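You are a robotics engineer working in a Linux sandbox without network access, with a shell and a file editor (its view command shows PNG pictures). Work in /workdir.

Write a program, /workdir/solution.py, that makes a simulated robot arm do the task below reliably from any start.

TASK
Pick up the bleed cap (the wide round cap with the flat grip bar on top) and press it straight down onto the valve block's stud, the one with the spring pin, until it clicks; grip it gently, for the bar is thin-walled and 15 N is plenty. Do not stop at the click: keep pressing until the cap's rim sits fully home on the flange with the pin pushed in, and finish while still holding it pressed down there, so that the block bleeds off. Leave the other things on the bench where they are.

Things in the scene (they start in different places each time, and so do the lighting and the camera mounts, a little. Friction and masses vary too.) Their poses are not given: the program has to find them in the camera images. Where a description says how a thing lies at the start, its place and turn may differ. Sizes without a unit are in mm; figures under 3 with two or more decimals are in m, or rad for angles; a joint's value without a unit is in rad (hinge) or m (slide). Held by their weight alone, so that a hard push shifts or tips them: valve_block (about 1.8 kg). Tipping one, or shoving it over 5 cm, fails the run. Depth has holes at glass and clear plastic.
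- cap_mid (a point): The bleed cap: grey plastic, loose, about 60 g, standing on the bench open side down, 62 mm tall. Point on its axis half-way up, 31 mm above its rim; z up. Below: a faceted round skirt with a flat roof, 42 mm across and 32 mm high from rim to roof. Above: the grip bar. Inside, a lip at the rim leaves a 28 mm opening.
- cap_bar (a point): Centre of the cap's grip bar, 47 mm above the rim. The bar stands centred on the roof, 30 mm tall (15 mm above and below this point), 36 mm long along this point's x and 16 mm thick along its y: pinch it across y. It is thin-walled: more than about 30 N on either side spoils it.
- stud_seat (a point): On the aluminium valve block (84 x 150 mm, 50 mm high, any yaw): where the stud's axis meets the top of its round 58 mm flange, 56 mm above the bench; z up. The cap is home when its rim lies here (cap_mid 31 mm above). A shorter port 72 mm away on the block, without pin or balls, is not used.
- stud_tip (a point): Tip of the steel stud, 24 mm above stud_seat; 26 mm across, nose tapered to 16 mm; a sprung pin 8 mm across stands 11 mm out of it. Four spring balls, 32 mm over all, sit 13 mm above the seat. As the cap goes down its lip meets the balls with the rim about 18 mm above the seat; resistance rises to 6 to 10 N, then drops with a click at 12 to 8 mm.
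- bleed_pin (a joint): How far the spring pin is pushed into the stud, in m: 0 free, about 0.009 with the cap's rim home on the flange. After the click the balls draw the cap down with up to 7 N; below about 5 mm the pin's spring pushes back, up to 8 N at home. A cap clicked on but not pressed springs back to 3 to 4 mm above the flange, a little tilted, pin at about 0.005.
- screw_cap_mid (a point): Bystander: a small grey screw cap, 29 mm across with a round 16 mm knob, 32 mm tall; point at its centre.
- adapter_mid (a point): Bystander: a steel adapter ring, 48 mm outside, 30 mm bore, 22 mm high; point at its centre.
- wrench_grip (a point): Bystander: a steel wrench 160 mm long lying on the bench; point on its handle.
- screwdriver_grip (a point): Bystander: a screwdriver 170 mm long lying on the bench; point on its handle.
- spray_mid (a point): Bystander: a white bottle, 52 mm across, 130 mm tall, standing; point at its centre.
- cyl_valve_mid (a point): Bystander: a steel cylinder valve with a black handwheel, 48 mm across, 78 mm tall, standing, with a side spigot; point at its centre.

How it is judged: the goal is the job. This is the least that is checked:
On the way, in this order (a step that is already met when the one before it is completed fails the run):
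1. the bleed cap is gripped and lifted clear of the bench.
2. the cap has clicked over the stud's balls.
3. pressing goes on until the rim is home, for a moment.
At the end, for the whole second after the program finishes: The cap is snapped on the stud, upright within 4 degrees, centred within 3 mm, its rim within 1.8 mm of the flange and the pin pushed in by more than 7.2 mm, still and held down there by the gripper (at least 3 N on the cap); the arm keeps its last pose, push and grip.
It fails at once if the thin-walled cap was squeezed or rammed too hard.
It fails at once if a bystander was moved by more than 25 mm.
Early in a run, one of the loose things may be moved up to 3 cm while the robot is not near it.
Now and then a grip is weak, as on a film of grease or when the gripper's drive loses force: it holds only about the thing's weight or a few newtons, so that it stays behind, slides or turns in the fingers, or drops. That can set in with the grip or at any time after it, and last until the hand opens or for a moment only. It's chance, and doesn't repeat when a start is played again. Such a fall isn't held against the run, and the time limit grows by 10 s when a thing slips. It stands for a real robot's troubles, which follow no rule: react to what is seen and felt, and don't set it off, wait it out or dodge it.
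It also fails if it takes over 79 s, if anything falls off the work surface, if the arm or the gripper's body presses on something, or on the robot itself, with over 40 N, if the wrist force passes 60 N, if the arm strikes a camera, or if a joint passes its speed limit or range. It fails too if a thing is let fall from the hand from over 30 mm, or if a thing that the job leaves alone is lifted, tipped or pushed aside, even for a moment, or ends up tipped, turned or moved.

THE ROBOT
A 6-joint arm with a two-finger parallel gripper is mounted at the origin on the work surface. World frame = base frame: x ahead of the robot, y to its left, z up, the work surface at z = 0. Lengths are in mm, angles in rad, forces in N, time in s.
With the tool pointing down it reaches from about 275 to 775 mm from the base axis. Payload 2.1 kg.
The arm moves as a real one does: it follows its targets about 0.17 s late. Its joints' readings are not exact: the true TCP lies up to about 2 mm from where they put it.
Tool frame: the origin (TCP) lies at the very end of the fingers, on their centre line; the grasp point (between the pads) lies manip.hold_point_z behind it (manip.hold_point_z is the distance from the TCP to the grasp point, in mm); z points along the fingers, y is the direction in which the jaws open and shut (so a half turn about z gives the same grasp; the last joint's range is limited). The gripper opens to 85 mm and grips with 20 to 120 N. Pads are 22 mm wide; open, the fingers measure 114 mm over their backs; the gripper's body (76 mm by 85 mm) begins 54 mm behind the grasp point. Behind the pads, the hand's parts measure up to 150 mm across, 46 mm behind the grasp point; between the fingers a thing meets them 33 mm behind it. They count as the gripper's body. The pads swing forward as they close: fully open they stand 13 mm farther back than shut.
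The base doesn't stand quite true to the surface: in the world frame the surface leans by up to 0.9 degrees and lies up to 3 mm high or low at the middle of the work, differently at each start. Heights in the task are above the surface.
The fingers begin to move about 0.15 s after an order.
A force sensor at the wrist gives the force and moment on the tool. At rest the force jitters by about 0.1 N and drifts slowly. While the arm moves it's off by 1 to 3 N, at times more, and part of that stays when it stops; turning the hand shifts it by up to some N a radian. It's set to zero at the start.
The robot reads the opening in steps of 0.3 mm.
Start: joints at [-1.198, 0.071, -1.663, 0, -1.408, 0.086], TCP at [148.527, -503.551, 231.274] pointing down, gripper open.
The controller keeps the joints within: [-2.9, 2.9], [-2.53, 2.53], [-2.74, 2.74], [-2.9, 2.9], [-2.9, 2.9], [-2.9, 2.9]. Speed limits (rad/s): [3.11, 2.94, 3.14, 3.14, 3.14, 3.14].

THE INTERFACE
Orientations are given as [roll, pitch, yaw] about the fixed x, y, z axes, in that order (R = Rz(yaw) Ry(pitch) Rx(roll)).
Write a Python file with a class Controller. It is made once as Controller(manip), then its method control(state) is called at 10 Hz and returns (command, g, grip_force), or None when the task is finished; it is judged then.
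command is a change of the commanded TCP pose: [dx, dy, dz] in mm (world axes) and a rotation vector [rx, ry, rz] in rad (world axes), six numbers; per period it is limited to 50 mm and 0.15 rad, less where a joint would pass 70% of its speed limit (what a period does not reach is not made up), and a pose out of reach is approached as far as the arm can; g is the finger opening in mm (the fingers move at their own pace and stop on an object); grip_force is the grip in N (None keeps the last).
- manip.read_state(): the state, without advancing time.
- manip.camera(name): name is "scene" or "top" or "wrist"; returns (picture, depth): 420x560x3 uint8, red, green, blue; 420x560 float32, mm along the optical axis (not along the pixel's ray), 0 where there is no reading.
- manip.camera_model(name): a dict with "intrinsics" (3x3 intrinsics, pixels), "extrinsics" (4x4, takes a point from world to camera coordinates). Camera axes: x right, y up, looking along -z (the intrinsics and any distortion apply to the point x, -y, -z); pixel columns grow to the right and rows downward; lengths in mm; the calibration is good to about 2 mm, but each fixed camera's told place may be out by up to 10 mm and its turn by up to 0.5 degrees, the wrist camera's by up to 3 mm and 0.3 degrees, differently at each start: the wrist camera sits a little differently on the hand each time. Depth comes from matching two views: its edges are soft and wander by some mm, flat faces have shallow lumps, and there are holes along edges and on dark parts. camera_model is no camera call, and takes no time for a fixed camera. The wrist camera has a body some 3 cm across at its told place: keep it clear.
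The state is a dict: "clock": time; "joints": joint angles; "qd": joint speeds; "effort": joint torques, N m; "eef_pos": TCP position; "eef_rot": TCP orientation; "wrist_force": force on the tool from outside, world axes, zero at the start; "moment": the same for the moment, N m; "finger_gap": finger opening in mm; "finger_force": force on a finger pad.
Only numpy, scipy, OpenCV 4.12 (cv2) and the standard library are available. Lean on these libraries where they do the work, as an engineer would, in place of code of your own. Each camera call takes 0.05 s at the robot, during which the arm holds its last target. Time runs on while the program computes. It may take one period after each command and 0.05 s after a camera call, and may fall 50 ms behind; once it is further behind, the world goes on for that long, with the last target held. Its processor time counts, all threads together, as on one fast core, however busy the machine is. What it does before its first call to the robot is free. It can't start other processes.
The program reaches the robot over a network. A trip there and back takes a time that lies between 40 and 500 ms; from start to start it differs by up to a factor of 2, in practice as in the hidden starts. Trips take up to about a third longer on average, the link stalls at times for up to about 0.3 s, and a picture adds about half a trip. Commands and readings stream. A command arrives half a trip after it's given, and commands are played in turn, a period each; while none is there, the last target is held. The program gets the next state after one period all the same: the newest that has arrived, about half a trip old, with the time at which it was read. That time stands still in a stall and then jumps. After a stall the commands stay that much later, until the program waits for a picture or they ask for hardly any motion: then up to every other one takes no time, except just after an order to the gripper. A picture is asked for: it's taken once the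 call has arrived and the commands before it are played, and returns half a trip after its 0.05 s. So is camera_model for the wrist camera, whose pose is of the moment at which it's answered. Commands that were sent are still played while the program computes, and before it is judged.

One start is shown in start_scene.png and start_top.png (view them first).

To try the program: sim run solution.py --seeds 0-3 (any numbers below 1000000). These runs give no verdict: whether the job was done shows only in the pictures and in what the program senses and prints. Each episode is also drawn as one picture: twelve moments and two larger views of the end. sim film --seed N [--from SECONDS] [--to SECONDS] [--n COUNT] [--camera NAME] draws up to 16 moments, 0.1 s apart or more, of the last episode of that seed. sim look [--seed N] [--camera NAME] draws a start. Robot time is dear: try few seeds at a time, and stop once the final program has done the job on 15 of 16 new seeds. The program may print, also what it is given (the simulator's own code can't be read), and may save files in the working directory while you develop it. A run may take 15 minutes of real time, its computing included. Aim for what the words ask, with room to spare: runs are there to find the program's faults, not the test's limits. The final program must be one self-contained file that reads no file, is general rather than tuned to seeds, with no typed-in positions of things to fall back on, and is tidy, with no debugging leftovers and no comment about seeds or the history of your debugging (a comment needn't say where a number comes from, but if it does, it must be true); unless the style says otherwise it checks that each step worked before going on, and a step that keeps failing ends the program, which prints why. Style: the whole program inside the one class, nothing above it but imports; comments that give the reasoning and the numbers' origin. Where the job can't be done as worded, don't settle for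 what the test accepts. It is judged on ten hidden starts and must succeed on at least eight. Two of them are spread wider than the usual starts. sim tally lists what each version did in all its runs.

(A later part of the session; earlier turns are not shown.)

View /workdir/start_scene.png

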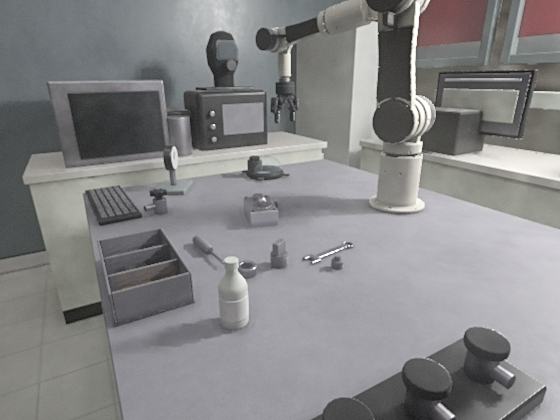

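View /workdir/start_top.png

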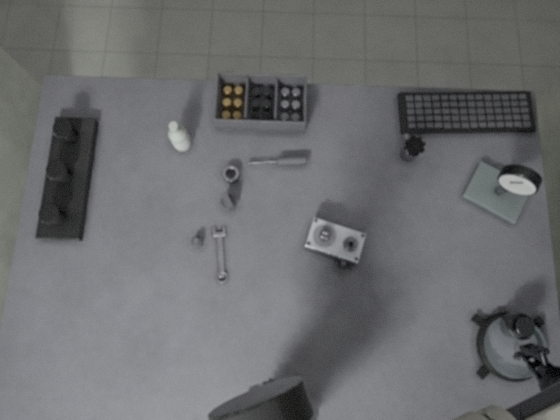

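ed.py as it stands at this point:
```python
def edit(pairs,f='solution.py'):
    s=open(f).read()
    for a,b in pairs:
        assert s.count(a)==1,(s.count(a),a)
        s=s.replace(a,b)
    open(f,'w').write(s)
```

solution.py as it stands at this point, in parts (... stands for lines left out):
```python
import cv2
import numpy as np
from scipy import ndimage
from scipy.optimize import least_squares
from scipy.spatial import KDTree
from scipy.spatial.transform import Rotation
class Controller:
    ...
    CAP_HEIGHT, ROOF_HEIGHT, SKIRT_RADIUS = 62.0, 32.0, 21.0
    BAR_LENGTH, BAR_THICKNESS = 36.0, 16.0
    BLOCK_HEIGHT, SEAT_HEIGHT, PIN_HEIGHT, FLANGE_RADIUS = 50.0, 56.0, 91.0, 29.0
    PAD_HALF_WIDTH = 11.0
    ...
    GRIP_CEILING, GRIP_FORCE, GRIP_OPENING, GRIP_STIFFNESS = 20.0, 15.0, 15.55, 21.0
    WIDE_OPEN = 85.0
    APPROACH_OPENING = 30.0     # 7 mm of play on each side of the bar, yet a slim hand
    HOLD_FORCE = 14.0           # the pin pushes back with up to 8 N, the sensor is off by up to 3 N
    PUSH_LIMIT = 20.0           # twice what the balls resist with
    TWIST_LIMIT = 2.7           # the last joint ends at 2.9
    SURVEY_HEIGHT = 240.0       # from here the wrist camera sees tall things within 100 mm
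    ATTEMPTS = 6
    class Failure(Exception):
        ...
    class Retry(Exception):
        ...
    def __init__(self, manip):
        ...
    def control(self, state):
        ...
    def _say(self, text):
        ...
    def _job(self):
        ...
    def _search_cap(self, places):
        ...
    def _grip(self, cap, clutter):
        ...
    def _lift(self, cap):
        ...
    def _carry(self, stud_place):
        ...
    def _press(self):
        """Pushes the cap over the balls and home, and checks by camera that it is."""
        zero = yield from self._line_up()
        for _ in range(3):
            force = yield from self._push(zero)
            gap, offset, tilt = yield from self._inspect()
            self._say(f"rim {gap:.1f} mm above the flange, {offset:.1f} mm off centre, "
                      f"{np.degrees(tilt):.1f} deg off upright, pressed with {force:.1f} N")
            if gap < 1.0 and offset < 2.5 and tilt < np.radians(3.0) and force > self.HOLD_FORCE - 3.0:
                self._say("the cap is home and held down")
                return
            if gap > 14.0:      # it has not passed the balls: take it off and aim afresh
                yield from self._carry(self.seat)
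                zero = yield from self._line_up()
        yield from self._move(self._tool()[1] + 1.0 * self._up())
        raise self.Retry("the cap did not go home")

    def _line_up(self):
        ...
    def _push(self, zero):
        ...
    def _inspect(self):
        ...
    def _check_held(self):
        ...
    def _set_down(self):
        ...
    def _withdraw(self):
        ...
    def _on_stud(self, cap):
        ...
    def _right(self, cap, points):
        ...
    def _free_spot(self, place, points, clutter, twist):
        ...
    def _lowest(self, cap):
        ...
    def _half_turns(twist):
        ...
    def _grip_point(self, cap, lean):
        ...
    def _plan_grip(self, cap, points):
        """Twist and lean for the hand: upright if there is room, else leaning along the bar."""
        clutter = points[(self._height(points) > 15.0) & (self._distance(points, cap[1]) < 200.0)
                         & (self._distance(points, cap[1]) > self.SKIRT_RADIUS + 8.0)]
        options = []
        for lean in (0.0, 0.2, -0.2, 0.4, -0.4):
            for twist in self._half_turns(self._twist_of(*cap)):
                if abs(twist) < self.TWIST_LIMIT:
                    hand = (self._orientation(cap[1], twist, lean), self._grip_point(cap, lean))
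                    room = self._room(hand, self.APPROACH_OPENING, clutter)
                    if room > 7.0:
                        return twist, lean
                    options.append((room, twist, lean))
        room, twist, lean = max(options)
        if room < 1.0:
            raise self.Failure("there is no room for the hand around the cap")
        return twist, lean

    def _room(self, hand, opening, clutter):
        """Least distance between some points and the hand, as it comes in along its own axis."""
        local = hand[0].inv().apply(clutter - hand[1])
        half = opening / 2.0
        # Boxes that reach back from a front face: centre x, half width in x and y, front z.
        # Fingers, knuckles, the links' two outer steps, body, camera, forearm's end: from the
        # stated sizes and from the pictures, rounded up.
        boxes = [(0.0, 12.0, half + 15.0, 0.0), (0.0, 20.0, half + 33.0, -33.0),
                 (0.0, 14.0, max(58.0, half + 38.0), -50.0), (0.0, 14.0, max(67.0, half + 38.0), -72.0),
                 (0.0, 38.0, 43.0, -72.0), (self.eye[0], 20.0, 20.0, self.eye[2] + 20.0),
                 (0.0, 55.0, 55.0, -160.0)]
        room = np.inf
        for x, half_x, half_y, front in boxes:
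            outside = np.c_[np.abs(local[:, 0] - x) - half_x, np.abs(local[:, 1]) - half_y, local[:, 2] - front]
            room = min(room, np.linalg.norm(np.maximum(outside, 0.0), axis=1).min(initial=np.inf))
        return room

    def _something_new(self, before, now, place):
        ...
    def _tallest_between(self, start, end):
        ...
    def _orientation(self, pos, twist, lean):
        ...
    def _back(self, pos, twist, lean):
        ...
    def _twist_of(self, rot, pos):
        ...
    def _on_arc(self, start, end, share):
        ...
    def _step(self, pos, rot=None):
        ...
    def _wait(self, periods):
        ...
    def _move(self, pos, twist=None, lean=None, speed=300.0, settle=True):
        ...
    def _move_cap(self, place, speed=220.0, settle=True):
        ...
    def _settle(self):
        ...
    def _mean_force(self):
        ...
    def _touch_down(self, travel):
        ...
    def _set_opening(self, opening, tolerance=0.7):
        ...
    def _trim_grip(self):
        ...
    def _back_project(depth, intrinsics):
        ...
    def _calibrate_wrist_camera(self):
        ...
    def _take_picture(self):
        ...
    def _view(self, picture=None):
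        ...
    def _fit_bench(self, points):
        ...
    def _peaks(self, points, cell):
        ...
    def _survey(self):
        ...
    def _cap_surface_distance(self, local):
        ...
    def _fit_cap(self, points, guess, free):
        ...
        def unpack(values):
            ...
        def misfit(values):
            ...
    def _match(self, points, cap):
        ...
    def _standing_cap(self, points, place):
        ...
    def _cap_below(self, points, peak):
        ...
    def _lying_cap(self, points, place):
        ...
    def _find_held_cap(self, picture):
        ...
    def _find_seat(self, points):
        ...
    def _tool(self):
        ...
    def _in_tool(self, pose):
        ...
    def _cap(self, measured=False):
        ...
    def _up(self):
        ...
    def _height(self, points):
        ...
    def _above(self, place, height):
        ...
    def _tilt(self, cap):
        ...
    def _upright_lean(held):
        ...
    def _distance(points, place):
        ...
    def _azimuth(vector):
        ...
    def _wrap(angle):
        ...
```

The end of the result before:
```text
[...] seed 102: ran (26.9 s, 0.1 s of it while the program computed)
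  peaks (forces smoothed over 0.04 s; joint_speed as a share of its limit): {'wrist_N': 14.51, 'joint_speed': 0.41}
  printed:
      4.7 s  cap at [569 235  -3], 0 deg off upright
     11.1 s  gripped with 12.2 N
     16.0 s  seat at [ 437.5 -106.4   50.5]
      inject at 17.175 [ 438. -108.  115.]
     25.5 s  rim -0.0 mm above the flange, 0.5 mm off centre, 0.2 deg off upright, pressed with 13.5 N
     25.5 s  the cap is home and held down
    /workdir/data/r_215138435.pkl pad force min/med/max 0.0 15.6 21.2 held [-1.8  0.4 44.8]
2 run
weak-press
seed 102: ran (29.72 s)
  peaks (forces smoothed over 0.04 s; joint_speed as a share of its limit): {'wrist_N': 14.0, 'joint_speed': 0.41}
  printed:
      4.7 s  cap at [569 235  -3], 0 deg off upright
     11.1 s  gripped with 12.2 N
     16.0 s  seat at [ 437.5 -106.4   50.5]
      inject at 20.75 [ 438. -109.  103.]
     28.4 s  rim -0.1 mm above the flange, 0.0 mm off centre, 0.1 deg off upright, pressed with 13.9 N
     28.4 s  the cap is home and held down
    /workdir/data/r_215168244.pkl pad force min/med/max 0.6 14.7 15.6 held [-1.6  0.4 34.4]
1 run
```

```bash
cd /workdir; python3 - <<'E'
from ed import edit
edit([("force > self.HOLD_FORCE - 3.0:","abs(force - self.HOLD_FORCE) < 3.0:")])
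E
cat solution.py harness.txt | sed 's/for lean in (0.0, 0.2, -0.2, 0.4, -0.4)/for lean in (0.4,)/' > inj.py; sim run inj.py --seeds 18
cat solution.py harness.txt | sed 's/for lean in (0.0, 0.2, -0.2, 0.4, -0.4)/for lean in (-0.4,)/' > inj.py; sim run inj.py --seeds 34; cat solution.py
```

```text
seed 18: ran (31.06 s)
  peaks (forces smoothed over 0.04 s; joint_speed as a share of its limit): {'wrist_N': 2.1, 'joint_speed': 0.36}
  printed:
      5.2 s  cap at [585 288   5], 0 deg off upright
      8.7 s  trying again: the cap is not where it was
     11.0 s  cap at [584 288   5], 0 deg off upright
     12.8 s  trying again: the cap is not where it was
     15.1 s  cap at [584 288   5], 0 deg off upright
     16.7 s  trying again: the cap is not where it was
     19.0 s  cap at [584 288   5], 0 deg off upright
     20.7 s  trying again: the cap is not where it was
     23.0 s  cap at [584 288   5], 0 deg off upright
     24.7 s  trying again: the cap is not where it was
     27.0 s  cap at [584 288   5], 0 deg off upright
     28.6 s  trying again: the cap is not where it was
     29.6 s  giving up: the cap was not pressed home in 6 attempts
    /workdir/data/r_215212575.pkl pad force min/med/max 0.0 0.0 0.0 held None
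seed 18 drawn, picture: /workdir/pics/film_35_18.png
1 run
seed 34: ran (33.93 s)
  peaks (forces smoothed over 0.04 s; joint_speed as a share of its limit): {'wrist_N': 14.73, 'joint_speed': 0.47}
  printed:
      4.7 s  cap at [579 243  -2], 0 deg off upright
     12.8 s  gripped with 11.7 N
     19.0 s  seat at [ 442.3 -128.8   53.7]
     32.6 s  rim -0.1 mm above the flange, 1.7 mm off centre, 0.1 deg off upright, pressed with 15.3 N
     32.6 s  the cap is home and held down
    /workdir/data/r_215244278.pkl pad force min/med/max 11.7 14.6 16.8 held [-14.2  -0.6  32.4]
seed 34 drawn, picture: /workdir/pics/film_36_34.png
1 run
import cv2
import numpy as np
from scipy import ndimage
from scipy.optimize import least_squares
from scipy.spatial import KDTree
from scipy.spatial.transform import Rotation


class Controller:
    """Picks up the bleed cap, presses it home on the valve block's stud and holds it there.

    The top camera says roughly where cap and stud are. The wrist camera then measures both,
    and the cap again in the hand, so that its own mounting error drops out of the alignment.
    The fingertips rest on the cap's roof, so the push does not depend on the pads' friction.
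    The job is written as a generator that yields one command per control period.
    Lengths are in mm, angles in rad, forces in N. A pose is a pair (Rotation, position).
    """

    # From the task's description. The cap's frame: origin at the rim's centre, x along the bar.
    CAP_HEIGHT, ROOF_HEIGHT, SKIRT_RADIUS = 62.0, 32.0, 21.0
    BAR_LENGTH, BAR_THICKNESS = 36.0, 16.0
    BLOCK_HEIGHT, SEAT_HEIGHT, PIN_HEIGHT, FLANGE_RADIUS = 50.0, 56.0, 91.0, 29.0
    PAD_HALF_WIDTH = 11.0

    # The gripper's lowest force setting is 20 N. The 15 N asked for is had by ordering an opening
    # just under the bar's thickness: measured, the pad force is about 15 N near 15.5 mm and changes
    # by about 21 N per mm. The 20 N setting stays as a ceiling, well under the 30 N that spoil it.
    GRIP_CEILING, GRIP_FORCE, GRIP_OPENING, GRIP_STIFFNESS = 20.0, 15.0, 15.55, 21.0
    WIDE_OPEN = 85.0
    APPROACH_OPENING = 30.0     # 7 mm of play on each side of the bar, yet a slim hand

    HOLD_FORCE = 14.0           # the pin pushes back with up to 8 N, the sensor is off by up to 3 N
    PUSH_LIMIT = 20.0           # twice what the balls resist with
    TWIST_LIMIT = 2.7           # the last joint ends at 2.9
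    SURVEY_HEIGHT = 240.0       # from here the wrist camera sees tall things within 100 mm
    ATTEMPTS = 6

    class Failure(Exception):
        """A step failed in a way that trying again will not mend."""

    class Retry(Exception):
        """The cap is out of the hand: it has to be found and gripped afresh."""

    def __init__(self, manip):
        self.manip = manip
        self.state = None
        self.opening = self.WIDE_OPEN
        self.gripping = False
        self.grip_trimmed_at = 0.0
        self.plane = np.zeros(3)    # the bench: z = plane . (x, y, 1)
        self.seat = None            # the stud's seat, once the wrist camera has measured it
        self.job = self._job()

    def control(self, state):
        self.state = state
        try:
            command = next(self.job)
        except StopIteration:
            return None
        except self.Failure as why:
            self._say(f"giving up: {why}")
            return None
        self._trim_grip()
        return command, self.opening, self.GRIP_CEILING

    def _say(self, text):
        print(f"{self.state['clock']:5.1f} s  {text}")

    # ------------------------------------------------------------------ the job

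    def _job(self):
        self.rot, self.pos = self._tool()       # the commanded pose
        self.twist, self.lean = self._twist_of(self.rot, self.pos), 0.0
        self._calibrate_wrist_camera()
        places, stud_place = self._survey()
        for _ in range(self.ATTEMPTS):
            try:
                cap, clutter = yield from self._search_cap(places)
                if self._tilt(cap) > np.pi / 4.0:
                    yield from self._right(cap, clutter)
                    raise self.Retry("the cap was lying on its side")
                cap = yield from self._grip(cap, clutter)
                if not self._on_stud(cap):
                    yield from self._lift(cap)
                    yield from self._carry(stud_place)
                yield from self._press()
                return
            except self.Retry as why:
                self._say(f"trying again: {why}")
                # Wherever the cap has got to, it is below the hand or has rolled on from there.
                places = [self.pos + offset for offset in
                          ([0, 0, 0], [0, -180, 0], [160, 0, 0], [-160, 0, 0], [0, 180, 0], [0, 360, 0])]
                yield from self._withdraw()
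        raise self.Failure(f"the cap was not pressed home in {self.ATTEMPTS} attempts")

    def _search_cap(self, places):
        """Looks down on each place in turn. Returns the cap's pose and the points around it."""
        self.opening = self.WIDE_OPEN       # which takes the fingers out of the picture's middle
        for place in places:
            for _ in range(2):
                radius = np.hypot(place[0], place[1])
                place = place * np.clip(radius, 300.0, 750.0) / radius
                yield from self._move(self._above(place, self.SURVEY_HEIGHT), lean=0.0, speed=450.0)
                points = self._view()
                cap = self._standing_cap(points, place) or self._lying_cap(points, place)
                if cap is None or self._distance(cap[1], place) < 50.0:
                    break
                place = cap[1]              # centre it, so that what stands around it is seen too
            if cap is not None:
                self._say(f"cap at {np.rint(cap[1]).astype(int)}, {np.degrees(self._tilt(cap)):.0f} deg off upright")
                return cap, points
        raise self.Failure("the cap is nowhere to be seen")

    def _grip(self, cap, clutter):
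        """Pinches the bar with the fingertips on the roof. Returns the pose the cap had."""
        self.opening = self.APPROACH_OPENING
        twist, lean = self._plan_grip(cap, clutter)

        # Look again from just above the bar, with the hand already turned: this view is the more
        # exact one, and it shows whether anything has been moved meanwhile.
        hover = self._grip_point(cap, lean) + 55.0 * self._back(cap[1], twist, lean)
        yield from self._move(self._above(hover, 165.0), twist, lean, settle=False)
        yield from self._move(hover)
        points = self._view()
        seen = self._standing_cap(points, cap[1])
        if seen is None or np.linalg.norm(seen[1] - cap[1]) > 8.0:
            raise self.Retry("the cap is not where it was")
        if self._something_new(clutter, points, cap[1]):
            raise self.Retry("something tall has turned up beside the cap")
        cap = seen
        twist = min(self._half_turns(self._twist_of(*cap)), key=lambda t: abs(t - twist))

        # The camera's height is known to some 3 mm only, so the last 4 mm are felt for, with the
        # fingers nearly shut because they swing forward as they close.
        start = self._grip_point(cap, lean) + 4.0 * self._up()
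        yield from self._move(start + 45.0 * self._back(cap[1], twist, lean), twist, settle=False)
        yield from self._move(start, speed=120.0, settle=False)
        yield from self._set_opening(self.BAR_THICKNESS + 3.0)
        if not (yield from self._touch_down(12.0)):
            raise self.Retry("the fingertips did not meet the cap's roof")
        yield from self._set_opening(self.GRIP_OPENING)
        yield from self._wait(3)
        if abs(self.state["finger_gap"] - self.BAR_THICKNESS) > 1.5:
            raise self.Retry("the fingers did not close on the bar")
        self.gripping = True
        self.grip_trimmed_at = self.state["clock"] - 1.0
        for _ in range(25):
            if self.state["finger_force"] > self.GRIP_FORCE - 4.0:
                break
            yield np.zeros(6)
        else:
            raise self.Retry("the grip has no force")
        self.held = self._in_tool(cap)
        self._say(f"gripped with {self.state['finger_force']:.1f} N")
        return cap

    def _lift(self, cap):
        """Lifts the cap a little, and puts it back if it does not come along properly."""
        expected = self.held
        yield from self._move(self.pos + 14.0 * self._up(), speed=60.0)
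        yield from self._check_held()
        slid = self.held[1][2] - expected[1][2]
        turned = abs(self._upright_lean(self.held) - self._upright_lean(expected))
        if slid > 3.0 or turned > np.radians(5.0):
            yield from self._move_cap(cap[1] + 4.0 * self._up(), speed=80.0)
            yield from self._set_down()
            raise self.Retry(f"the cap slid {slid:.0f} mm and turned {np.degrees(turned):.0f} deg")

    def _carry(self, stud_place):
        """Brings the cap beside the stud, measures both in one picture and centres the cap."""
        clear = self.PIN_HEIGHT + 14.0
        place = stud_place if self.seat is None else self.seat
        height = max(clear, self._tallest_between(self._cap()[1], place) + 20.0)
        yield from self._move_cap(self._above(self._cap()[1], height), settle=False)
        for _ in range(3):
            # The cap stops 50 mm short, as seen from the camera, so as not to hide the flange.
            yaw = self._azimuth(place) + self.twist
            beside = place - 50.0 * np.array([np.cos(yaw), np.sin(yaw), 0.0])
            yield from self._move_cap(self._above(beside, height))
            yield from self._check_held()
            self.seat = self._find_seat(self._view(self.picture))
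            if self.seat is None:
                height += 35.0      # for a wider view
            elif self._distance(self.seat, place) > 20.0:
                place = self.seat   # the block has been moved
            else:
                break
        if self.seat is None:
            raise self.Failure("the stud is not to be seen")
        self._say(f"seat at {self.seat.round(1)}")
        yield from self._move_cap(self.seat + (clear - self.SEAT_HEIGHT) * self._up(), settle=False)
        # 27 mm above the seat the pin is inside the cap and the stud's tip still 3 mm below it.
        yield from self._move_cap(self.seat + 27.0 * self._up(), speed=80.0)

    def _press(self):
        """Pushes the cap over the balls and home, and checks by camera that it is."""
        zero = yield from self._line_up()
        for _ in range(3):
            force = yield from self._push(zero)
            gap, offset, tilt = yield from self._inspect()
            self._say(f"rim {gap:.1f} mm above the flange, {offset:.1f} mm off centre, "
                      f"{np.degrees(tilt):.1f} deg off upright, pressed with {force:.1f} N")
            if gap < 1.0 and offset < 2.5 and tilt < np.radians(3.0) and abs(force - self.HOLD_FORCE) < 3.0:
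                self._say("the cap is home and held down")
                return
            if gap > 14.0:      # it has not passed the balls: take it off and aim afresh
                yield from self._carry(self.seat)
                zero = yield from self._line_up()
        yield from self._move(self._tool()[1] + 1.0 * self._up())
        raise self.Retry("the cap did not go home")

    def _line_up(self):
        """Centres the cap as it now sits in the hand. Returns the force sensor's reading at rest."""
        yield from self._check_held()
        height = (self._cap()[1] - self.seat) @ self._up()
        yield from self._move_cap(self.seat + height * self._up(), speed=40.0)
        return (yield from self._mean_force())

    def _push(self, zero):
        """Goes down the stud's axis until the cap rests under the holding force, or is stuck."""
        up, track, lead = self._up(), [], 2.0
        for _ in range(200):
            force = self.state["wrist_force"] - zero
            push = force @ up
            height = (self._cap(measured=True)[1] - self.seat) @ up
            track.append((height, push))
            recent = np.array(track[-8:])
            at_rest = len(track) > 8 and np.ptp(recent[:, 0]) < 0.08
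            if height > 3.0:
                if at_rest and push > self.PUSH_LIMIT - 2.0:
                    break
                step = np.clip(0.05 * (self.PUSH_LIMIT - push), -0.3, 0.45)
            else:
                if at_rest and abs(recent[-4:, 1].mean() - self.HOLD_FORCE) < 1.2:
                    break
                # The arm yields about 1 mm per 12 N and answers some 0.4 s late; at this gain
                # the force settles with little overshoot.
                step = np.clip(0.015 * (self.HOLD_FORCE - push), -0.3, 0.2)
            # The target leads the arm by 2 mm at most, so however late the readings are, an
            # unforeseen stop is not rammed. It gets more only while that proves too little, as at
            # long reach, where the arm is half as stiff.
            if push > 5.0 and step > 0.1 and np.ptp(recent[-4:, 0]) < 0.4:
                lead = min(lead + 0.08, 4.0)
            step = min(step, max(0.0, lead - (self.state["eef_pos"] - self.pos) @ up))
            # Give way sideways, so that the stud centres the cap; under 1 N is sensor error.
            side = force - push * up
            give = 0.008 * side * max(0.0, 1.0 - 1.0 / max(np.linalg.norm(side), 1e-6))
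            yield self._step(self.pos - step * up + give)
        return (yield from self._mean_force()) @ up - zero @ up

    def _inspect(self):
        """The rim's height above the flange, the cap's distance from the stud's axis, its tilt."""
        yield from self._check_held()
        cap = self._cap(measured=True)
        points = self._view(self.picture)
        # The block's top shows in the same picture as the cap, so the arm's errors drop out.
        up = self._up()
        level = (points - self.seat) @ up + self.SEAT_HEIGHT - self.BLOCK_HEIGHT
< truncated lines 289-608 >
..., right = pads & (y < 0), pads & (y > 0)
        if min(left.sum(), right.sum()) < 100:
            raise self.Failure("the wrist camera does not see the fingers")
        self.eye = self.eye - [np.percentile(x[pads], 90) - self.PAD_HALF_WIDTH,
                               (np.percentile(y[left], 80) + np.percentile(y[right], 20)) / 2.0, 0.0]

    def _take_picture(self):
        """A wrist depth picture as points in the tool frame. The arm must be at rest."""
        points, valid = self._back_project(self.manip.camera("wrist")[1], self.intrinsics)
        self.state = self.manip.read_state()
        self.picture = points @ self.eye_rot.as_matrix().T + self.eye, valid
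        return self.picture

    def _view(self, picture=None):
        """World points of a wrist picture, without the hand. Also updates the bench's plane."""
        local, valid = self._take_picture() if picture is None else picture
        x, y, z = np.moveaxis(local, 2, 0)
        hand = (z < 6.0) & (np.abs(x) < 28.0) & (np.abs(y) < 80.0)
        if self.gripping:
            skirt = self.held[1] + self.held[0].apply([0.0, 0.0, self.ROOF_HEIGHT / 2.0])
            hand |= np.linalg.norm(local - skirt, axis=2) < 33.0
        hand = cv2.dilate((hand & valid).astype(np.uint8), np.ones((9, 9), np.uint8)) > 0
        rot, pos = self._tool()
        points = rot.apply(local[valid & ~hand]) + pos
        self._fit_bench(points[::20])
        return points

    def _fit_bench(self, points):
        """Refits the plane, if enough of the bench is in view."""
        for band in (20.0, 8.0, 3.0, 2.0):
            bench = points[np.abs(self._height(points)) < band]
            if len(bench) < 1500:
                return
            self.plane = np.linalg.lstsq(np.c_[bench[:, :2], np.ones(len(bench))], bench[:, 2], rcond=None)[0]

    def _peaks(self, points, cell):
        """Local summits, 30 mm high or more: for each, the mean of its top 3 mm of points."""
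        points = points[self._height(points) > 30.0]
        if not len(points):
            return []
        cells = ((points[:, :2] - points[:, :2].min(axis=0)) / cell).astype(int)
        grid = np.full(cells.max(axis=0) + 1, -np.inf)
        np.maximum.at(grid, tuple(cells.T), points[:, 2])
        summit = ndimage.maximum_filter(grid, size=int(40.0 / cell) | 1)[tuple(cells.T)]
        peaks = []
        for peak in points[points[:, 2] == summit]:
            near = points[(self._distance(points, peak) < 40.0) & (np.abs(points[:, 2] - peak[2]) < 3.0)]
            peaks.append(np.r_[near[:, :2].mean(axis=0), peak[2]])
        return peaks

    def _survey(self):
        """From the top camera: likely places of the cap, best first, and the stud's place."""
        model = self.manip.camera_model("top")
        local, valid = self._back_project(self.manip.camera("top")[1], model["intrinsics"])
        to_world = np.linalg.inv(model["extrinsics"])
        points = local[valid] @ to_world[:3, :3].T + to_world[:3, 3]
        radius = np.hypot(points[:, 0], points[:, 1])
        points = points[(radius > 250.0) & (radius < 800.0) & (points[:, 0] > 0.0) & (points[:, 2] < 160.0)]
        self._fit_bench(points[::4])
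        heights = self._height(points)
        self.clutter = points[heights > 25.0]
        caps, studs = [], []
        for peak in self._peaks(points, cell=4.0):
            top, radius = self._height(peak), self._distance(points, peak)
            inner, ring = heights[radius < 20.0], heights[(radius > 30.0) & (radius < 38.0)]
            if not len(inner) or not len(ring):
                continue
            # Both are told by their top, their middle and what surrounds them: the bench or the
            # block. At this range the blur takes the thin pin off the stud.
            caps.append((abs(top - self.CAP_HEIGHT) + 0.3 * abs(inner.mean() - 48.0)
                         + 0.5 * abs(np.percentile(ring, 85)), tuple(peak)))
            studs.append((0.5 * abs(top - 84.0) + np.abs(ring - self.BLOCK_HEIGHT).mean(), tuple(peak)))
        caps = [np.array(place) for misfit, place in sorted(caps)[:4] if misfit < 30.0]
        if not caps or min(studs)[0] > 15.0:
            raise self.Failure("the top camera does not show both the cap and the block")
        return caps, np.array(min(studs)[1])

    def _cap_surface_distance(self, local):
        """Signed distance of points in the cap's frame from its skirt and bar."""
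        x, y, z = local.T
        bar_half = (self.CAP_HEIGHT - self.ROOF_HEIGHT) / 2.0
        skirt = np.c_[np.hypot(x, y) - self.SKIRT_RADIUS, np.abs(z - self.ROOF_HEIGHT / 2) - self.ROOF_HEIGHT / 2]
        bar = np.c_[np.abs(x) - self.BAR_LENGTH / 2, np.abs(y) - self.BAR_THICKNESS / 2,
                    np.abs(z - self.ROOF_HEIGHT - bar_half) - bar_half]
        return np.minimum(*(np.linalg.norm(np.maximum(part, 0.0), axis=1) + np.minimum(part.max(axis=1), 0.0)
                            for part in (skirt, bar)))

    def _fit_cap(self, points, guess, free):
        """Fits the cap's shape to points. `free` picks among its own three turns and three shifts."""
        middle = np.array([0.0, 0.0, self.ROOF_HEIGHT])
        local = guess[0].inv().apply(points[::len(points) // 900 + 1] - guess[1]) - middle

        def unpack(values):
            change = np.zeros(6)
            change[list(free)] = values
            return Rotation.from_rotvec(change[:3] / 25.0), change[3:]      # turns as mm at the edge

        def misfit(values):
            turn, shift = unpack(values)
            return self._cap_surface_distance((local - shift) @ turn.as_matrix() + middle)

        values = np.zeros(len(free))
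        for scale in (2.5, 0.6):
            values = least_squares(misfit, values, loss="cauchy", f_scale=scale, max_nfev=15, ftol=1e-4).x
        turn, shift = unpack(values)
        return guess[0] * turn, guess[1] + guess[0].apply(middle + shift - turn.apply(middle))

    def _match(self, points, cap):
        """The share of the points close to a cap that lie on its shape, and the areas (mm2, seen
        along z) over which they cover its bar and its skirt."""
        local = cap[0].inv().apply(points - cap[1])
        distance = self._cap_surface_distance(local)
        on, on_bar = np.abs(distance) < 1.5, local[:, 2] > self.ROOF_HEIGHT + 3.0
        cells = np.floor(points[:, :2] / 2.0) @ [1.0, 1e4]
        return (on.sum() / max(1, (distance < 5.0).sum()),
                4.0 * len(np.unique(cells[on & on_bar])), 4.0 * len(np.unique(cells[on & ~on_bar])))

    def _standing_cap(self, points, place):
        """The pose of the standing cap nearest a place, or None."""
        for peak in sorted(self._peaks(points, cell=2.0), key=lambda peak: self._distance(peak, place)):
            if self._height(peak) > self.CAP_HEIGHT - 4.0:
                cap = self._cap_below(points[self._distance(points, peak) < 60.0], peak)
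                if cap is not None:
                    return cap
        return None

    def _cap_below(self, points, peak):
        """The pose of a cap whose bar's flat top is at a peak, or None."""
        top = points[(self._distance(points, peak) < 22.0) & (points[:, 2] > peak[2] - 5.0)]
        for band in (3.0, 1.5, 1.2, 1.2):
            if len(top) < 100:
                return None
            centre = top.mean(axis=0)
            variance, axes = np.linalg.eigh(np.cov(top.T))      # normal, across, along
            top = points[(self._distance(points, centre) < 23.0) & (np.abs((points - centre) @ axes[:, 0]) < band)]
        size = np.sqrt(12.0 * variance[1:])     # a filled rectangle's sides; the soft edges shrink them
        if np.abs(size + 1.5 - [self.BAR_THICKNESS, self.BAR_LENGTH]).max() > 4.0:
            return None
        up = axes[:, 0] * np.sign(axes[2, 0])
        if up @ self._up() > np.cos(np.radians(3.0)):       # so small a face gives the tilt to 2 deg only
            up = self._up()
        cap = (Rotation.align_vectors([up, axes[:, 2]], [[0, 0, 1], [1, 0, 0]], weights=[1e3, 1.0])[0],
               centre - self.CAP_HEIGHT * up)
        # The roof, 30 mm lower, tells the cap from other things with such a top.
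        share, bar, skirt = self._match(points[(points - cap[1]) @ up > 8.0], cap)
        return cap if share > 0.7 and bar > 430.0 and skirt > 200.0 else None

    def _lying_cap(self, points, place):
        """The pose of a cap on its side: height templates give the guesses, the shape fit decides."""
        cell, size, middle = 3.0, 161, 12
        corner = place[:2] - cell * size / 2.0
        cells = np.floor((points[:, :2] - corner) / cell).astype(int)
        inside = ((cells >= 0) & (cells < size)).all(axis=1)
        relief = np.zeros((size, size), np.float32)
        np.maximum.at(relief, tuple(cells[inside].T), self._height(points[inside]))
        relief = ndimage.grey_closing(relief, size=3)
        span = cell * np.arange(-middle, middle + 1)
        voxels = np.stack(np.meshgrid(span, span, np.arange(0.0, 56.0, 2.0), indexing="ij"), axis=-1)
        guesses = []
        # It rests on its skirt, tipped onto the bar's flat side (by atan(13 / 30)) or on an edge.
        for roll, dip in ((np.pi / 2, 0.41), (np.pi / 2, 0.0), (0.0, 0.1), (0.8, 0.1), (-0.8, 0.1)):
            rot = Rotation.from_euler("zy", [roll, np.pi / 2.0 + dip])
            pos = np.array([-self.CAP_HEIGHT / 2.0, 0.0, -self._lowest((rot, np.zeros(3)))])
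            solid = self._cap_surface_distance(rot.inv().apply(voxels.reshape(-1, 3) - pos)) < 0.0
            shape = (solid.reshape(voxels.shape[:3]) * voxels[..., 2]).max(axis=2).astype(np.float32)
            for heading in range(0, 360, 15):
                template = ndimage.rotate(shape, heading, reshape=False, order=0)
                mask = ndimage.binary_erosion(template > 0).astype(np.float32)
                misfit, _, (j, i), _ = cv2.minMaxLoc(cv2.matchTemplate(relief, template, cv2.TM_SQDIFF, mask=mask))
                turn = Rotation.from_euler("z", heading, degrees=True)
                centre = self._above(corner + cell * (np.array([i, j]) + middle + 0.5), 0.0)
                guesses.append((misfit / mask.sum(), turn * rot, centre + turn.apply(pos)))
        raised = points[self._height(points) > 8.0]
        for _, *cap in sorted(guesses, key=lambda guess: guess[0])[:5]:
            near = raised[self._cap_surface_distance(cap[0].inv().apply(raised - cap[1])) < 6.0]
            if len(near) > 500:
                cap = self._fit_cap(near, cap, free=range(6))
                share, bar, skirt = self._match(raised, cap)
                sunk = self._above(cap[1], 0.0)[2] - self._lowest(cap)      # as it must to fit a thinner thing
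                if share > 0.75 and bar > 250.0 and skirt > 950.0 and sunk < 4.0:
                    return cap
        return None

    def _find_held_cap(self, picture):
        """The cap's pose in the tool frame, or None. Between flat pads it can only slide and pitch."""
        points = picture[0][picture[1]]
        x, y, z = points.T
        # The camera sees the bar between the fingers, and the skirt in front of them.
        between = np.abs(y) < self.BAR_THICKNESS / 2 - 2.5
        in_front = (np.abs(y) < self.SKIRT_RADIUS) & (z > 4.0)
        points = points[(between | in_front) & (np.abs(x) < 50.0) & (z > -45.0) & (z < 62.0)]
        pos = self.held[1]
        square = Rotation.from_euler("xyz", [np.pi, self._upright_lean(self.held), 0.0])
        for slid, pitch in ((0.0, 0.0), (12.0, 0.0), (24.0, 0.0), (12.0, 0.4), (12.0, -0.4)):
            turn = Rotation.from_euler("y", pitch)
            guess = turn * square, turn.apply([pos[0], 0.0, pos[2]]) + [0.0, 0.0, slid]
            local = guess[0].inv().apply(points - guess[1])
            near = points[(self._cap_surface_distance(local) < 10.0) & (local[:, 2] > 6.0)]
            if len(near) > 500:
                pose = self._fit_cap(near, guess, free=(1, 3, 4, 5))
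                share, bar, _ = self._match(near, pose)
                if share > 0.8 and bar > 250.0:
                    return pose
        return None

    def _find_seat(self, points):
        """The stud's seat, from the flange's edge and the pin's top, or None."""
        up, heights = self._up(), self._height(points)
        for peak in self._peaks(points, cell=2.0):
            if abs(self._height(peak) - self.PIN_HEIGHT) > 5.0:
                continue
            pin = peak - (self.PIN_HEIGHT - self.SEAT_HEIGHT) * up
            radius = self._distance(points, pin)
            ring = (radius > 20.0) & (radius < 26.0)
            flange = ring & (np.abs(heights - self.SEAT_HEIGHT) < 2.5)
            if flange.sum() < max(200, 0.8 * ring.sum()):
                continue
            level = np.median(heights[flange])
            # The edge is where the blurred 6 mm step is half way down.
            edge = points[(np.abs(radius - self.FLANGE_RADIUS) < 4.0) & (np.abs(heights - level + 3.0) < 1.2)]
            if len(edge) < 40:
                continue
            centre = least_squares(lambda c: self._distance(edge, c) - self.FLANGE_RADIUS, pin[:2],
                                   loss="soft_l1", f_scale=0.5).x
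            if self._distance(pin, centre) < 3.0:
                return self._above((centre + pin[:2]) / 2.0, level)
        return None

    # ------------------------------------------------------------------ geometry

    def _tool(self):
        return Rotation.from_euler("xyz", self.state["eef_rot"]), np.array(self.state["eef_pos"])

    def _in_tool(self, pose):
        rot, pos = self._tool()
        return rot.inv() * pose[0], rot.inv().apply(pose[1] - pos)

    def _cap(self, measured=False):
        """The held cap's pose in the world, by the arm's target or by its readings."""
        rot, pos = self._tool() if measured else (self.rot, self.pos)
        return rot * self.held[0], pos + rot.apply(self.held[1])

    def _up(self):
        normal = np.array([-self.plane[0], -self.plane[1], 1.0])
        return normal / np.linalg.norm(normal)

    def _height(self, points):
        return points[..., 2] - points[..., :2] @ self.plane[:2] - self.plane[2]

    def _above(self, place, height):
        return np.array([place[0], place[1], self.plane @ [place[0], place[1], 1.0] + height])

    def _tilt(self, cap):
        return np.arccos(np.clip(cap[0].apply([0.0, 0.0, 1.0]) @ self._up(), -1.0, 1.0))

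    @staticmethod
    def _upright_lean(held):
        """The lean of the hand at which a cap held like this is upright."""
        axis = held[0].apply([0.0, 0.0, 1.0])
        return -np.arctan2(axis[0], -axis[2])

    @staticmethod
    def _distance(points, place):
        """Horizontal distance."""
        return np.hypot(points[..., 0] - place[0], points[..., 1] - place[1])

    @staticmethod
    def _azimuth(vector):
        return np.arctan2(vector[1], vector[0])

    @staticmethod
    def _wrap(angle):
        return (angle + np.pi) % (2.0 * np.pi) - np.pi
```

```bash
cd /workdir; python3 - <<'E'
from ed import edit
edit([
("""        hover = self._grip_point(cap, lean) + 55.0 * self._back(cap[1], twist, lean)
        yield from self._move(self._above(hover, 165.0), twist, lean, settle=False)
        yield from self._move(hover)
""","""        # Where room is so short that the hand must lean, it looks from above the tallest thing.
        standoff = 55.0 if lean == 0.0 else 115.0
        hover = self._grip_point(cap, lean) + standoff * self._up()
        yield from self._move(self._above(hover, max(165.0, self._height(hover))), twist, settle=False)
        yield from self._move(hover)
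"""),
("""        yield from self._move(start + 45.0 * self._back(cap[1], twist, lean), twist, settle=False)
""","""        yield from self._move(start + (standoff - 6.0) * self._back(cap[1], twist, lean),
                              twist, lean, settle=False)
"""),
("TWIST_LIMIT = 2.7 ","TWIST_LIMIT = 2.6 "),
("""from the
        # stated sizes and from the pictures, rounded up.""","""estimated
        # from the stated sizes and from pictures of the hand."""),
("""        self.state = None
        self.opening = self.WIDE_OPEN
        self.gripping = False
        self.grip_trimmed_at = 0.0
        self.plane = np.zeros(3)    # the bench: z = plane . (x, y, 1)
        self.seat = None            # the stud's seat, once the wrist camera has measured it
""","""        self.state = None
        self.rot = self.pos = None              # the commanded pose ...
        self.twist = self.lean = 0.0            # ... and its two free angles, see _orientation
        self.opening = self.WIDE_OPEN
        self.gripping = False                   # whether the bar is meant to be in the fingers
        self.grip_trimmed_at = 0.0
        self.held = None                        # the gripped cap's pose in the tool frame
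        self.eye_rot = self.eye = None          # the wrist camera's pose in the tool frame
        self.intrinsics = self.picture = None   # its calibration and its latest picture
        self.plane = np.zeros(3)                # the bench: z = plane . (x, y, 1)
        self.clutter = None                     # what the top camera saw standing on it
        self.seat = None                        # the stud's seat, by the wrist camera
"""),
("""        self.rot, self.pos = self._tool()       # the commanded pose
        self.twist, self.lean = self._twist_of(self.rot, self.pos), 0.0
""","""        self.rot, self.pos = self._tool()
        self.twist = self._twist_of(self.rot, self.pos)
"""),
("""        self.gripping = True
        self.grip_trimmed_at = self.state["clock"] - 1.0
""","""        self.gripping, self.held = True, self._in_tool(cap)
        self.grip_trimmed_at = self.state["clock"] - 1.0
"""),
("""        self.held = self._in_tool(cap)
        self._say(f"gripped with {self.state['finger_force']:.1f} N")""","""        self._say("bar gripped")"""),
("""                sunk = self._above(cap[1], 0.0)[2] - self._lowest(cap)      # as it must to fit a thinner thing
""","""                # Fitted to a thinner round thing, such as a tool's handle, it sinks into the bench.
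                sunk = self._above(cap[1], 0.0)[2] - self._lowest(cap)
"""),
('''"""The cap is out of the hand: it has to be found and gripped afresh."""''','''"""The hand holds nothing up: it may open, and the cap is to be found and gripped afresh."""'''),
])
E
cat solution.py harness.txt | sed 's/for lean in (0.0, 0.2, -0.2, 0.4, -0.4)/for lean in (0.4,)/' > inj.py; sim run inj.py --seeds 18; awk 'length>115{print FILENAME": "FNR": "length}' solution.py; sed -n '/def _check_held/,/def _calibrate/p' solution.py
```

```text
seed 18: ran (36.06 s, 0.05 s of it while the program computed)
  peaks (forces smoothed over 0.04 s; joint_speed as a share of its limit): {'wrist_N': 13.7, 'joint_speed': 0.42}
  printed:
      5.2 s  cap at [585 288   5], 0 deg off upright
     16.0 s  bar gripped
     21.5 s  seat at [531.5 -92.8  59.8]
     34.7 s  rim -0.1 mm above the flange, 0.3 mm off centre, 0.1 deg off upright, pressed with 14.1 N
     34.7 s  the cap is home and held down
    /workdir/data/r_215305434.pkl pad force min/med/max 11.7 14.5 16.6 held [12.5 -0.1 31.4]
seed 18 drawn, picture: /workdir/pics/film_37_18.png
1 run
solution.py: 116: 117
    def _check_held(self):
        """Measures the cap in the hand; raises Retry if it is gone."""
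        for _ in range(2):
            held = self._find_held_cap(self._take_picture())
            if held is not None:
                self.held = held
                return
        # Before the hand is ever opened, make sure by touch that it is empty.
        self.gripping = False
        yield from self._set_opening(5.0)
        if self.state["finger_gap"] < 10.0:
            raise self.Retry("the cap has dropped out of the hand")
        raise self.Failure("something is in the hand, but the camera cannot make out the cap")

    def _set_down(self):
        """Lowers the cap, held a few mm above its place, until it rests there, and lets go."""
        yield from self._touch_down(9.0)
        self.gripping = False
        yield from self._set_opening(self.state["finger_gap"] + 16.0)

    def _withdraw(self):
        """Opens the hand, which holds nothing up any more, and backs it out to looking height."""
        self.gripping = False
        yield from self._set_opening(max(self.opening, self.APPROACH_OPENING))
        yield from self._move(self.pos + 45.0 * self._back(self.pos, self.twist, self.lean), settle=False)
        yield from self._move(self._above(self.pos, self.SURVEY_HEIGHT), settle=False)

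    def _on_stud(self, cap):
        return (self.seat is not None and self._distance(cap[1], self.seat) < 6.0
                and cap[1][2] - self.seat[2] < 22.0)

    # ------------------------------------------------------------------ a cap that has fallen over

    def _right(self, cap, points):
        """Takes a lying cap by its skirt, leaning one way, and stands it up by leaning the other.

        Leaning that far is safe only across the arm's plane: along it the wrist runs out of reach
        or into its singularity. A cap that lies otherwise, or hemmed in, is first just laid down
        crosswise in a free spot.
        """
        axis = cap[0].apply([0.0, 0.0, 1.0])
        skirt = cap[1] + 18.0 * axis
        others = points[(self._height(points) > 4.0)
                        & (self._cap_surface_distance(cap[0].inv().apply(points - cap[1])) > 5.0)][::3]
        clutter = np.vstack([others, self.clutter[self._distance(self.clutter, skirt) > 100.0]])
        heading = self._wrap(self._azimuth(axis) - self._azimuth(skirt))
        # Leaning 1 rad keeps the hand off the bench. The last 0.2 rad the cap falls by itself.
        options = [(twist, 0.0, 0.0) for twist in self._half_turns(heading)]
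        if abs(abs(heading) - np.pi / 2.0) < 0.6 and 380.0 < np.hypot(skirt[0], skirt[1]) < 700.0:
            options.insert(0, (heading, self._tilt(cap) - 1.2, -1.0))
        opening = 2.0 * self.SKIRT_RADIUS + 14.0
        for twist, lean, final_lean in options:
            back = self._back(skirt, twist, lean)
            grip = skirt - 12.0 * back
            hand = self._orientation(skirt, twist, lean), grip
            if abs(twist) < self.TWIST_LIMIT and self._room(hand, opening, clutter) > 2.0:
                break
        else:
            raise self.Failure("the cap has fallen where the hand cannot get at it")
        twist = self._twist_of(hand[0], grip)
        held = hand[0].inv() * cap[0], hand[0].inv().apply(cap[1] - grip)
        spot, final_twist = self._free_spot(skirt, points, clutter, twist)

        self.opening = opening
        yield from self._move(self._above(grip + 60.0 * back, 190.0), twist, lean, settle=False)
        yield from self._move(grip + 60.0 * back, settle=False)
        yield from self._move(grip, speed=120.0)
        yield from self._set_opening(2.0 * self.SKIRT_RADIUS - 2.0, tolerance=2.5)
        yield from self._wait(3)
        if self.state["finger_force"] < 5.0:
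            raise self.Retry("the fingers did not close on the fallen cap")
        final = self._orientation(spot, final_twist, final_lean)
        sag = -self._lowest((final * held[0], final.apply(held[1])))
        yield from self._move(self._above(self.pos, 190.0), settle=False)
        yield from self._move(self._above(spot, 190.0), final_twist, final_lean, settle=False)
        yield from self._move(self._above(spot, sag + 6.0), speed=220.0)
        yield from self._set_down()

    def _free_spot(self, place, points, clutter, twist):
        """The nearest bare piece of bench with room for the leaning hand, and the twist there."""
        bench = KDTree(points[np.abs(self._height(points)) < 3.0][::10, :2])
        things = KDTree(clutter[:, :2])
        steps = np.arange(-240.0, 241.0, 30.0)
        spots = [self._above(place + [dx, dy, 0.0], 12.0) for dx in steps for dy in steps]
        for spot in sorted(spots, key=lambda spot: self._distance(spot, place)):
            seen = bench.query(spot[:2])[0] < 5.0 or self._distance(spot, place) < 40.0
            if seen and 400.0 < np.hypot(spot[0], spot[1]) < 660.0 and things.query(spot[:2])[0] > 50.0:
                for final in np.copysign(np.pi / 2.0, twist) * np.array([1.0, -1.0]):
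                    hands = [(self._orientation(spot, final, lean), spot) for lean in (-1.0, 0.0, 0.8)]
                    if all(self._room(hand, 60.0, clutter[::4]) > 6.0 for hand in hands):
                        return spot, final
        raise self.Failure("there is no free spot in which to stand the cap up")

    def _lowest(self, cap):
        """The z of the cap's lowest point."""
        x, y, z = cap[0].as_matrix()[2]
        skirt = min(0.0, self.ROOF_HEIGHT * z) - self.SKIRT_RADIUS * np.hypot(x, y)
        bar = self.CAP_HEIGHT * z - (self.BAR_LENGTH * abs(x) + self.BAR_THICKNESS * abs(y)) / 2.0
        return cap[1][2] + min(skirt, bar)

    # ------------------------------------------------------------------ choosing a grip

    @staticmethod
    def _half_turns(twist):
        """The two twists, half a turn apart, that give the same grasp; the smaller first."""
        return sorted([twist, twist - np.copysign(np.pi, twist)], key=abs)

    def _grip_point(self, cap, lean):
        """Where the TCP is when the fingertips touch the roof (with a corner, if they lean)."""
        return cap[1] + cap[0].apply([0.0, 0.0, self.ROOF_HEIGHT + self.PAD_HALF_WIDTH * abs(np.sin(lean))])

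    def _plan_grip(self, cap, points):
        """Twist and lean for the hand: upright if there is room, else leaning along the bar."""
        clutter = points[(self._height(points) > 15.0) & (self._distance(points, cap[1]) < 200.0)
                         & (self._distance(points, cap[1]) > self.SKIRT_RADIUS + 8.0)]
        options = []
        for lean in (0.0, 0.2, -0.2, 0.4, -0.4):
            for twist in self._half_turns(self._twist_of(*cap)):
                if abs(twist) < self.TWIST_LIMIT:
                    hand = (self._orientation(cap[1], twist, lean), self._grip_point(cap, lean))
                    room = self._room(hand, self.APPROACH_OPENING, clutter)
                    if room > 7.0:
                        return twist, lean
                    options.append((room, twist, lean))
        room, twist, lean = max(options)
        if room < 1.0:
            raise self.Failure("there is no room for the hand around the cap")
        return twist, lean

    def _room(self, hand, opening, clutter):
        """Least distance between some points and the hand, as it comes in along its own axis."""
        local = hand[0].inv().apply(clutter - hand[1])
        half = opening / 2.0
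        # Boxes that reach back from a front face: centre x, half width in x and y, front z.
        # Fingers, knuckles, the links' two outer steps, body, camera, forearm's end: estimated
        # from the stated sizes and from pictures of the hand.
        boxes = [(0.0, 12.0, half + 15.0, 0.0), (0.0, 20.0, half + 33.0, -33.0),
                 (0.0, 14.0, max(58.0, half + 38.0), -50.0), (0.0, 14.0, max(67.0, half + 38.0), -72.0),
                 (0.0, 38.0, 43.0, -72.0), (self.eye[0], 20.0, 20.0, self.eye[2] + 20.0),
                 (0.0, 55.0, 55.0, -160.0)]
        room = np.inf
        for x, half_x, half_y, front in boxes:
            outside = np.c_[np.abs(local[:, 0] - x) - half_x, np.abs(local[:, 1]) - half_y, local[:, 2] - front]
            room = min(room, np.linalg.norm(np.maximum(outside, 0.0), axis=1).min(initial=np.inf))
        return room

    def _something_new(self, before, now, place):
        """Whether anything tall stands within the hand's reach of a place where nothing did."""
        old = before[self._height(before) > 30.0]
        new = now[(self._height(now) > 45.0) & (self._distance(now, place) < 80.0)]
        return (KDTree(old[::5, :2]).query(new[::5, :2])[0] > 8.0).sum() > 30

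    def _tallest_between(self, start, end):
        """Height of the tallest thing that the cap draws near on the way between two places."""
        way = [self._on_arc(start, end, share) for share in np.linspace(0.0, 1.0, 20)]
        distances = np.array([self._distance(self.clutter, place) for place in way])
        # 95 mm: the cap's radius, the top camera's error, a thing's move since, and a margin.
        near = distances.min(axis=0) < np.minimum(95.0, distances[0] - 2.0)
        return self._height(self.clutter[near]).max(initial=0.0)

    # ------------------------------------------------------------------ moving

    def _orientation(self, pos, twist, lean):
        """The hand square to the bench, twisted from the arm's plane, leaning about its jaw axis."""
        level = Rotation.from_rotvec(np.cross([0.0, 0.0, 1.0], self._up()))
        return level * Rotation.from_euler("xyz", [np.pi, lean, self._azimuth(pos) + twist])

    def _back(self, pos, twist, lean):
        return self._orientation(pos, twist, lean).apply([0.0, 0.0, -1.0])

    def _twist_of(self, rot, pos):
        return self._wrap(self._azimuth(rot.apply([1.0, 0.0, 0.0])) - self._azimuth(pos))

    def _on_arc(self, start, end, share):
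        """A point on the way that swings about the base, which keeps it within the arm's reach."""
        a, b = (np.array([np.hypot(p[0], p[1]), self._azimuth(p), p[2]]) for p in (start, end))
        radius, azimuth, z = a + share * (b - a)
        return np.array([radius * np.cos(azimuth), radius * np.sin(azimuth), z])

    def _step(self, pos, rot=None):
        """The command that takes the commanded pose to a new one."""
        rot = self.rot if rot is None else rot
        command = np.r_[pos - self.pos, (rot * self.rot.inv()).as_rotvec()]
        self.pos, self.rot = pos, rot
        return command

    def _wait(self, periods):
        for _ in range(periods):
            yield np.zeros(6)

    def _move(self, pos, twist=None, lean=None, speed=300.0, settle=True):
        """A smooth move, peaking at `speed` mm/s and 1.4 rad/s: within what a period may do."""
        start, angles = self.pos, np.array([self.twist, self.lean])
        turn = np.array([self.twist if twist is None else twist,
                         self.lean if lean is None else lean]) - angles
        swing = np.linalg.norm(turn) + abs(self._azimuth(pos) - self._azimuth(start))
        way = [self._on_arc(start, pos, share) for share in np.linspace(0.0, 1.0, 11)]
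        length = 10.0 * np.linalg.norm(np.diff(way, axis=0), axis=1).max()
        seconds = 1.5 * max(length / speed, swing / 1.4)
        had_grip = self.gripping and self.state["finger_force"] > 5.0
        for u in np.linspace(0.0, 1.0, max(3, int(np.ceil(10.0 * seconds))) + 1)[1:]:
            share = u * u * (3.0 - 2.0 * u)
            self.twist, self.lean = angles + share * turn
            here = self._on_arc(start, pos, share)
            yield self._step(here, self._orientation(here, self.twist, self.lean))
            closed_up = self.state["finger_gap"] < self.BAR_THICKNESS - 0.5
            if self.gripping and self.state["finger_force"] < 5.0 and (had_grip or closed_up):
                # The pads have lost their load: stop and see whether the cap is still there.
                yield from self._settle()
                yield from self._check_held()
                yield from self._move(pos, *(angles + turn), speed, settle)
                return
        if settle:
            yield from self._settle()

    def _move_cap(self, place, speed=220.0, settle=True):
        """Moves the held cap's rim to a place, upright."""
        lean = self._upright_lean(self.held)
        if abs(lean) < np.radians(1.5):     # no more than the measurement's own error
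            lean = 0.0
        pos = place
        for _ in range(3):                  # the orientation depends a little on the position
            pos = place - self._orientation(pos, self.twist, lean).apply(self.held[1])
        yield from self._move(pos, self.twist, lean, speed, settle)

    def _settle(self):
        """Waits until the arm has come to rest at its target."""
        for _ in range(3):
            for _ in range(20):
                yield np.zeros(6)
                miss = np.linalg.norm(self.state["eef_pos"] - self.pos)
                if miss < 2.0 and np.abs(self.state["qd"]).max() < 0.008:
                    return
            if miss > 45.0 or np.linalg.norm(self.state["wrist_force"]) > 10.0:
                break
            # Nothing is in the way, so a step was cut short by a joint's speed: order the rest.
            target = self.pos, self.rot
            self.rot, self.pos = self._tool()
            yield self._step(*target)
        if miss > 5.0:
            raise self.Failure(f"the arm stopped {miss:.0f} mm short of its target")

    def _mean_force(self):
        readings = []
        for _ in range(3):
            yield np.zeros(6)
            readings.append(self.state["wrist_force"])
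        return np.mean(readings, axis=0)

    def _touch_down(self, travel):
        """Goes down until something resists, then takes the load off it. False if nothing did."""
        zero, up, start = (yield from self._mean_force()), self._up(), self.pos
        depths = []
        for _ in range(80):
            depths.append((start - self.state["eef_pos"]) @ up)
            lead = (self.state["eef_pos"] - self.pos) @ up      # 1.3 mm of lead is about 15 N
            # Standing still counts too: contact may have begun before the force was zeroed.
            stalled = len(depths) > 15 and np.ptp(depths[-10:]) < 0.1
            if stalled or (self.state["wrist_force"] - zero) @ up > 3.0:
                # The joints' friction swallows the first half millimetre of the way back.
                yield self._step(self.pos + (lead + 1.1) * up)
                for _ in range(12):
                    yield np.zeros(6)
                    if (self.state["wrist_force"] - zero) @ up < 1.5:
                        break
                return True
            if depths[-1] > travel:
                break
            yield self._step(self.pos - np.clip(1.3 - lead, 0.0, 0.35) * up)
        return False

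    def _set_opening(self, opening, tolerance=0.7):
        """Orders an opening and waits until the fingers are there or have stopped on something."""
        self.opening, gaps = opening, []
        for _ in range(25):
            yield np.zeros(6)
            gaps.append(self.state["finger_gap"])
            if abs(gaps[-1] - opening) < tolerance or (len(gaps) > 12 and np.ptp(gaps[-5:]) < 0.4):
                return

    def _trim_grip(self):
        """Keeps the pad force near its goal, correcting no faster than the fingers answer."""
        error = self.state["finger_force"] - self.GRIP_FORCE
        if self.gripping and abs(error) > 2.5 and self.state["clock"] > self.grip_trimmed_at + 1.0:
            self.grip_trimmed_at = self.state["clock"]
            self.opening = float(np.clip(self.opening + 0.7 * error / self.GRIP_STIFFNESS,
                                         self.GRIP_OPENING - 0.5, self.GRIP_OPENING + 0.15))

    # ------------------------------------------------------------------ seeing

    @staticmethod
    def _back_project(depth, intrinsics):
        """Camera-frame points of a depth image, and which of them lie on a real surface."""
        depth = cv2.medianBlur(depth, 3)
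        rows, cols = np.indices(depth.shape, dtype=np.float32)
        (fx, _, cx), (_, fy, cy), _ = intrinsics
        points = np.dstack([(cols - cx) / fx * depth, (cy - rows) / fy * depth, -depth])
        # Soft edges smear points along the ray. They show as a slope of over 5 in 1.
        spread = cv2.morphologyEx(depth, cv2.MORPH_GRADIENT, np.ones((3, 3), np.uint8))
        return points, (depth > 0) & (spread < 10.0 * depth / fx)

    def _calibrate_wrist_camera(self):
```

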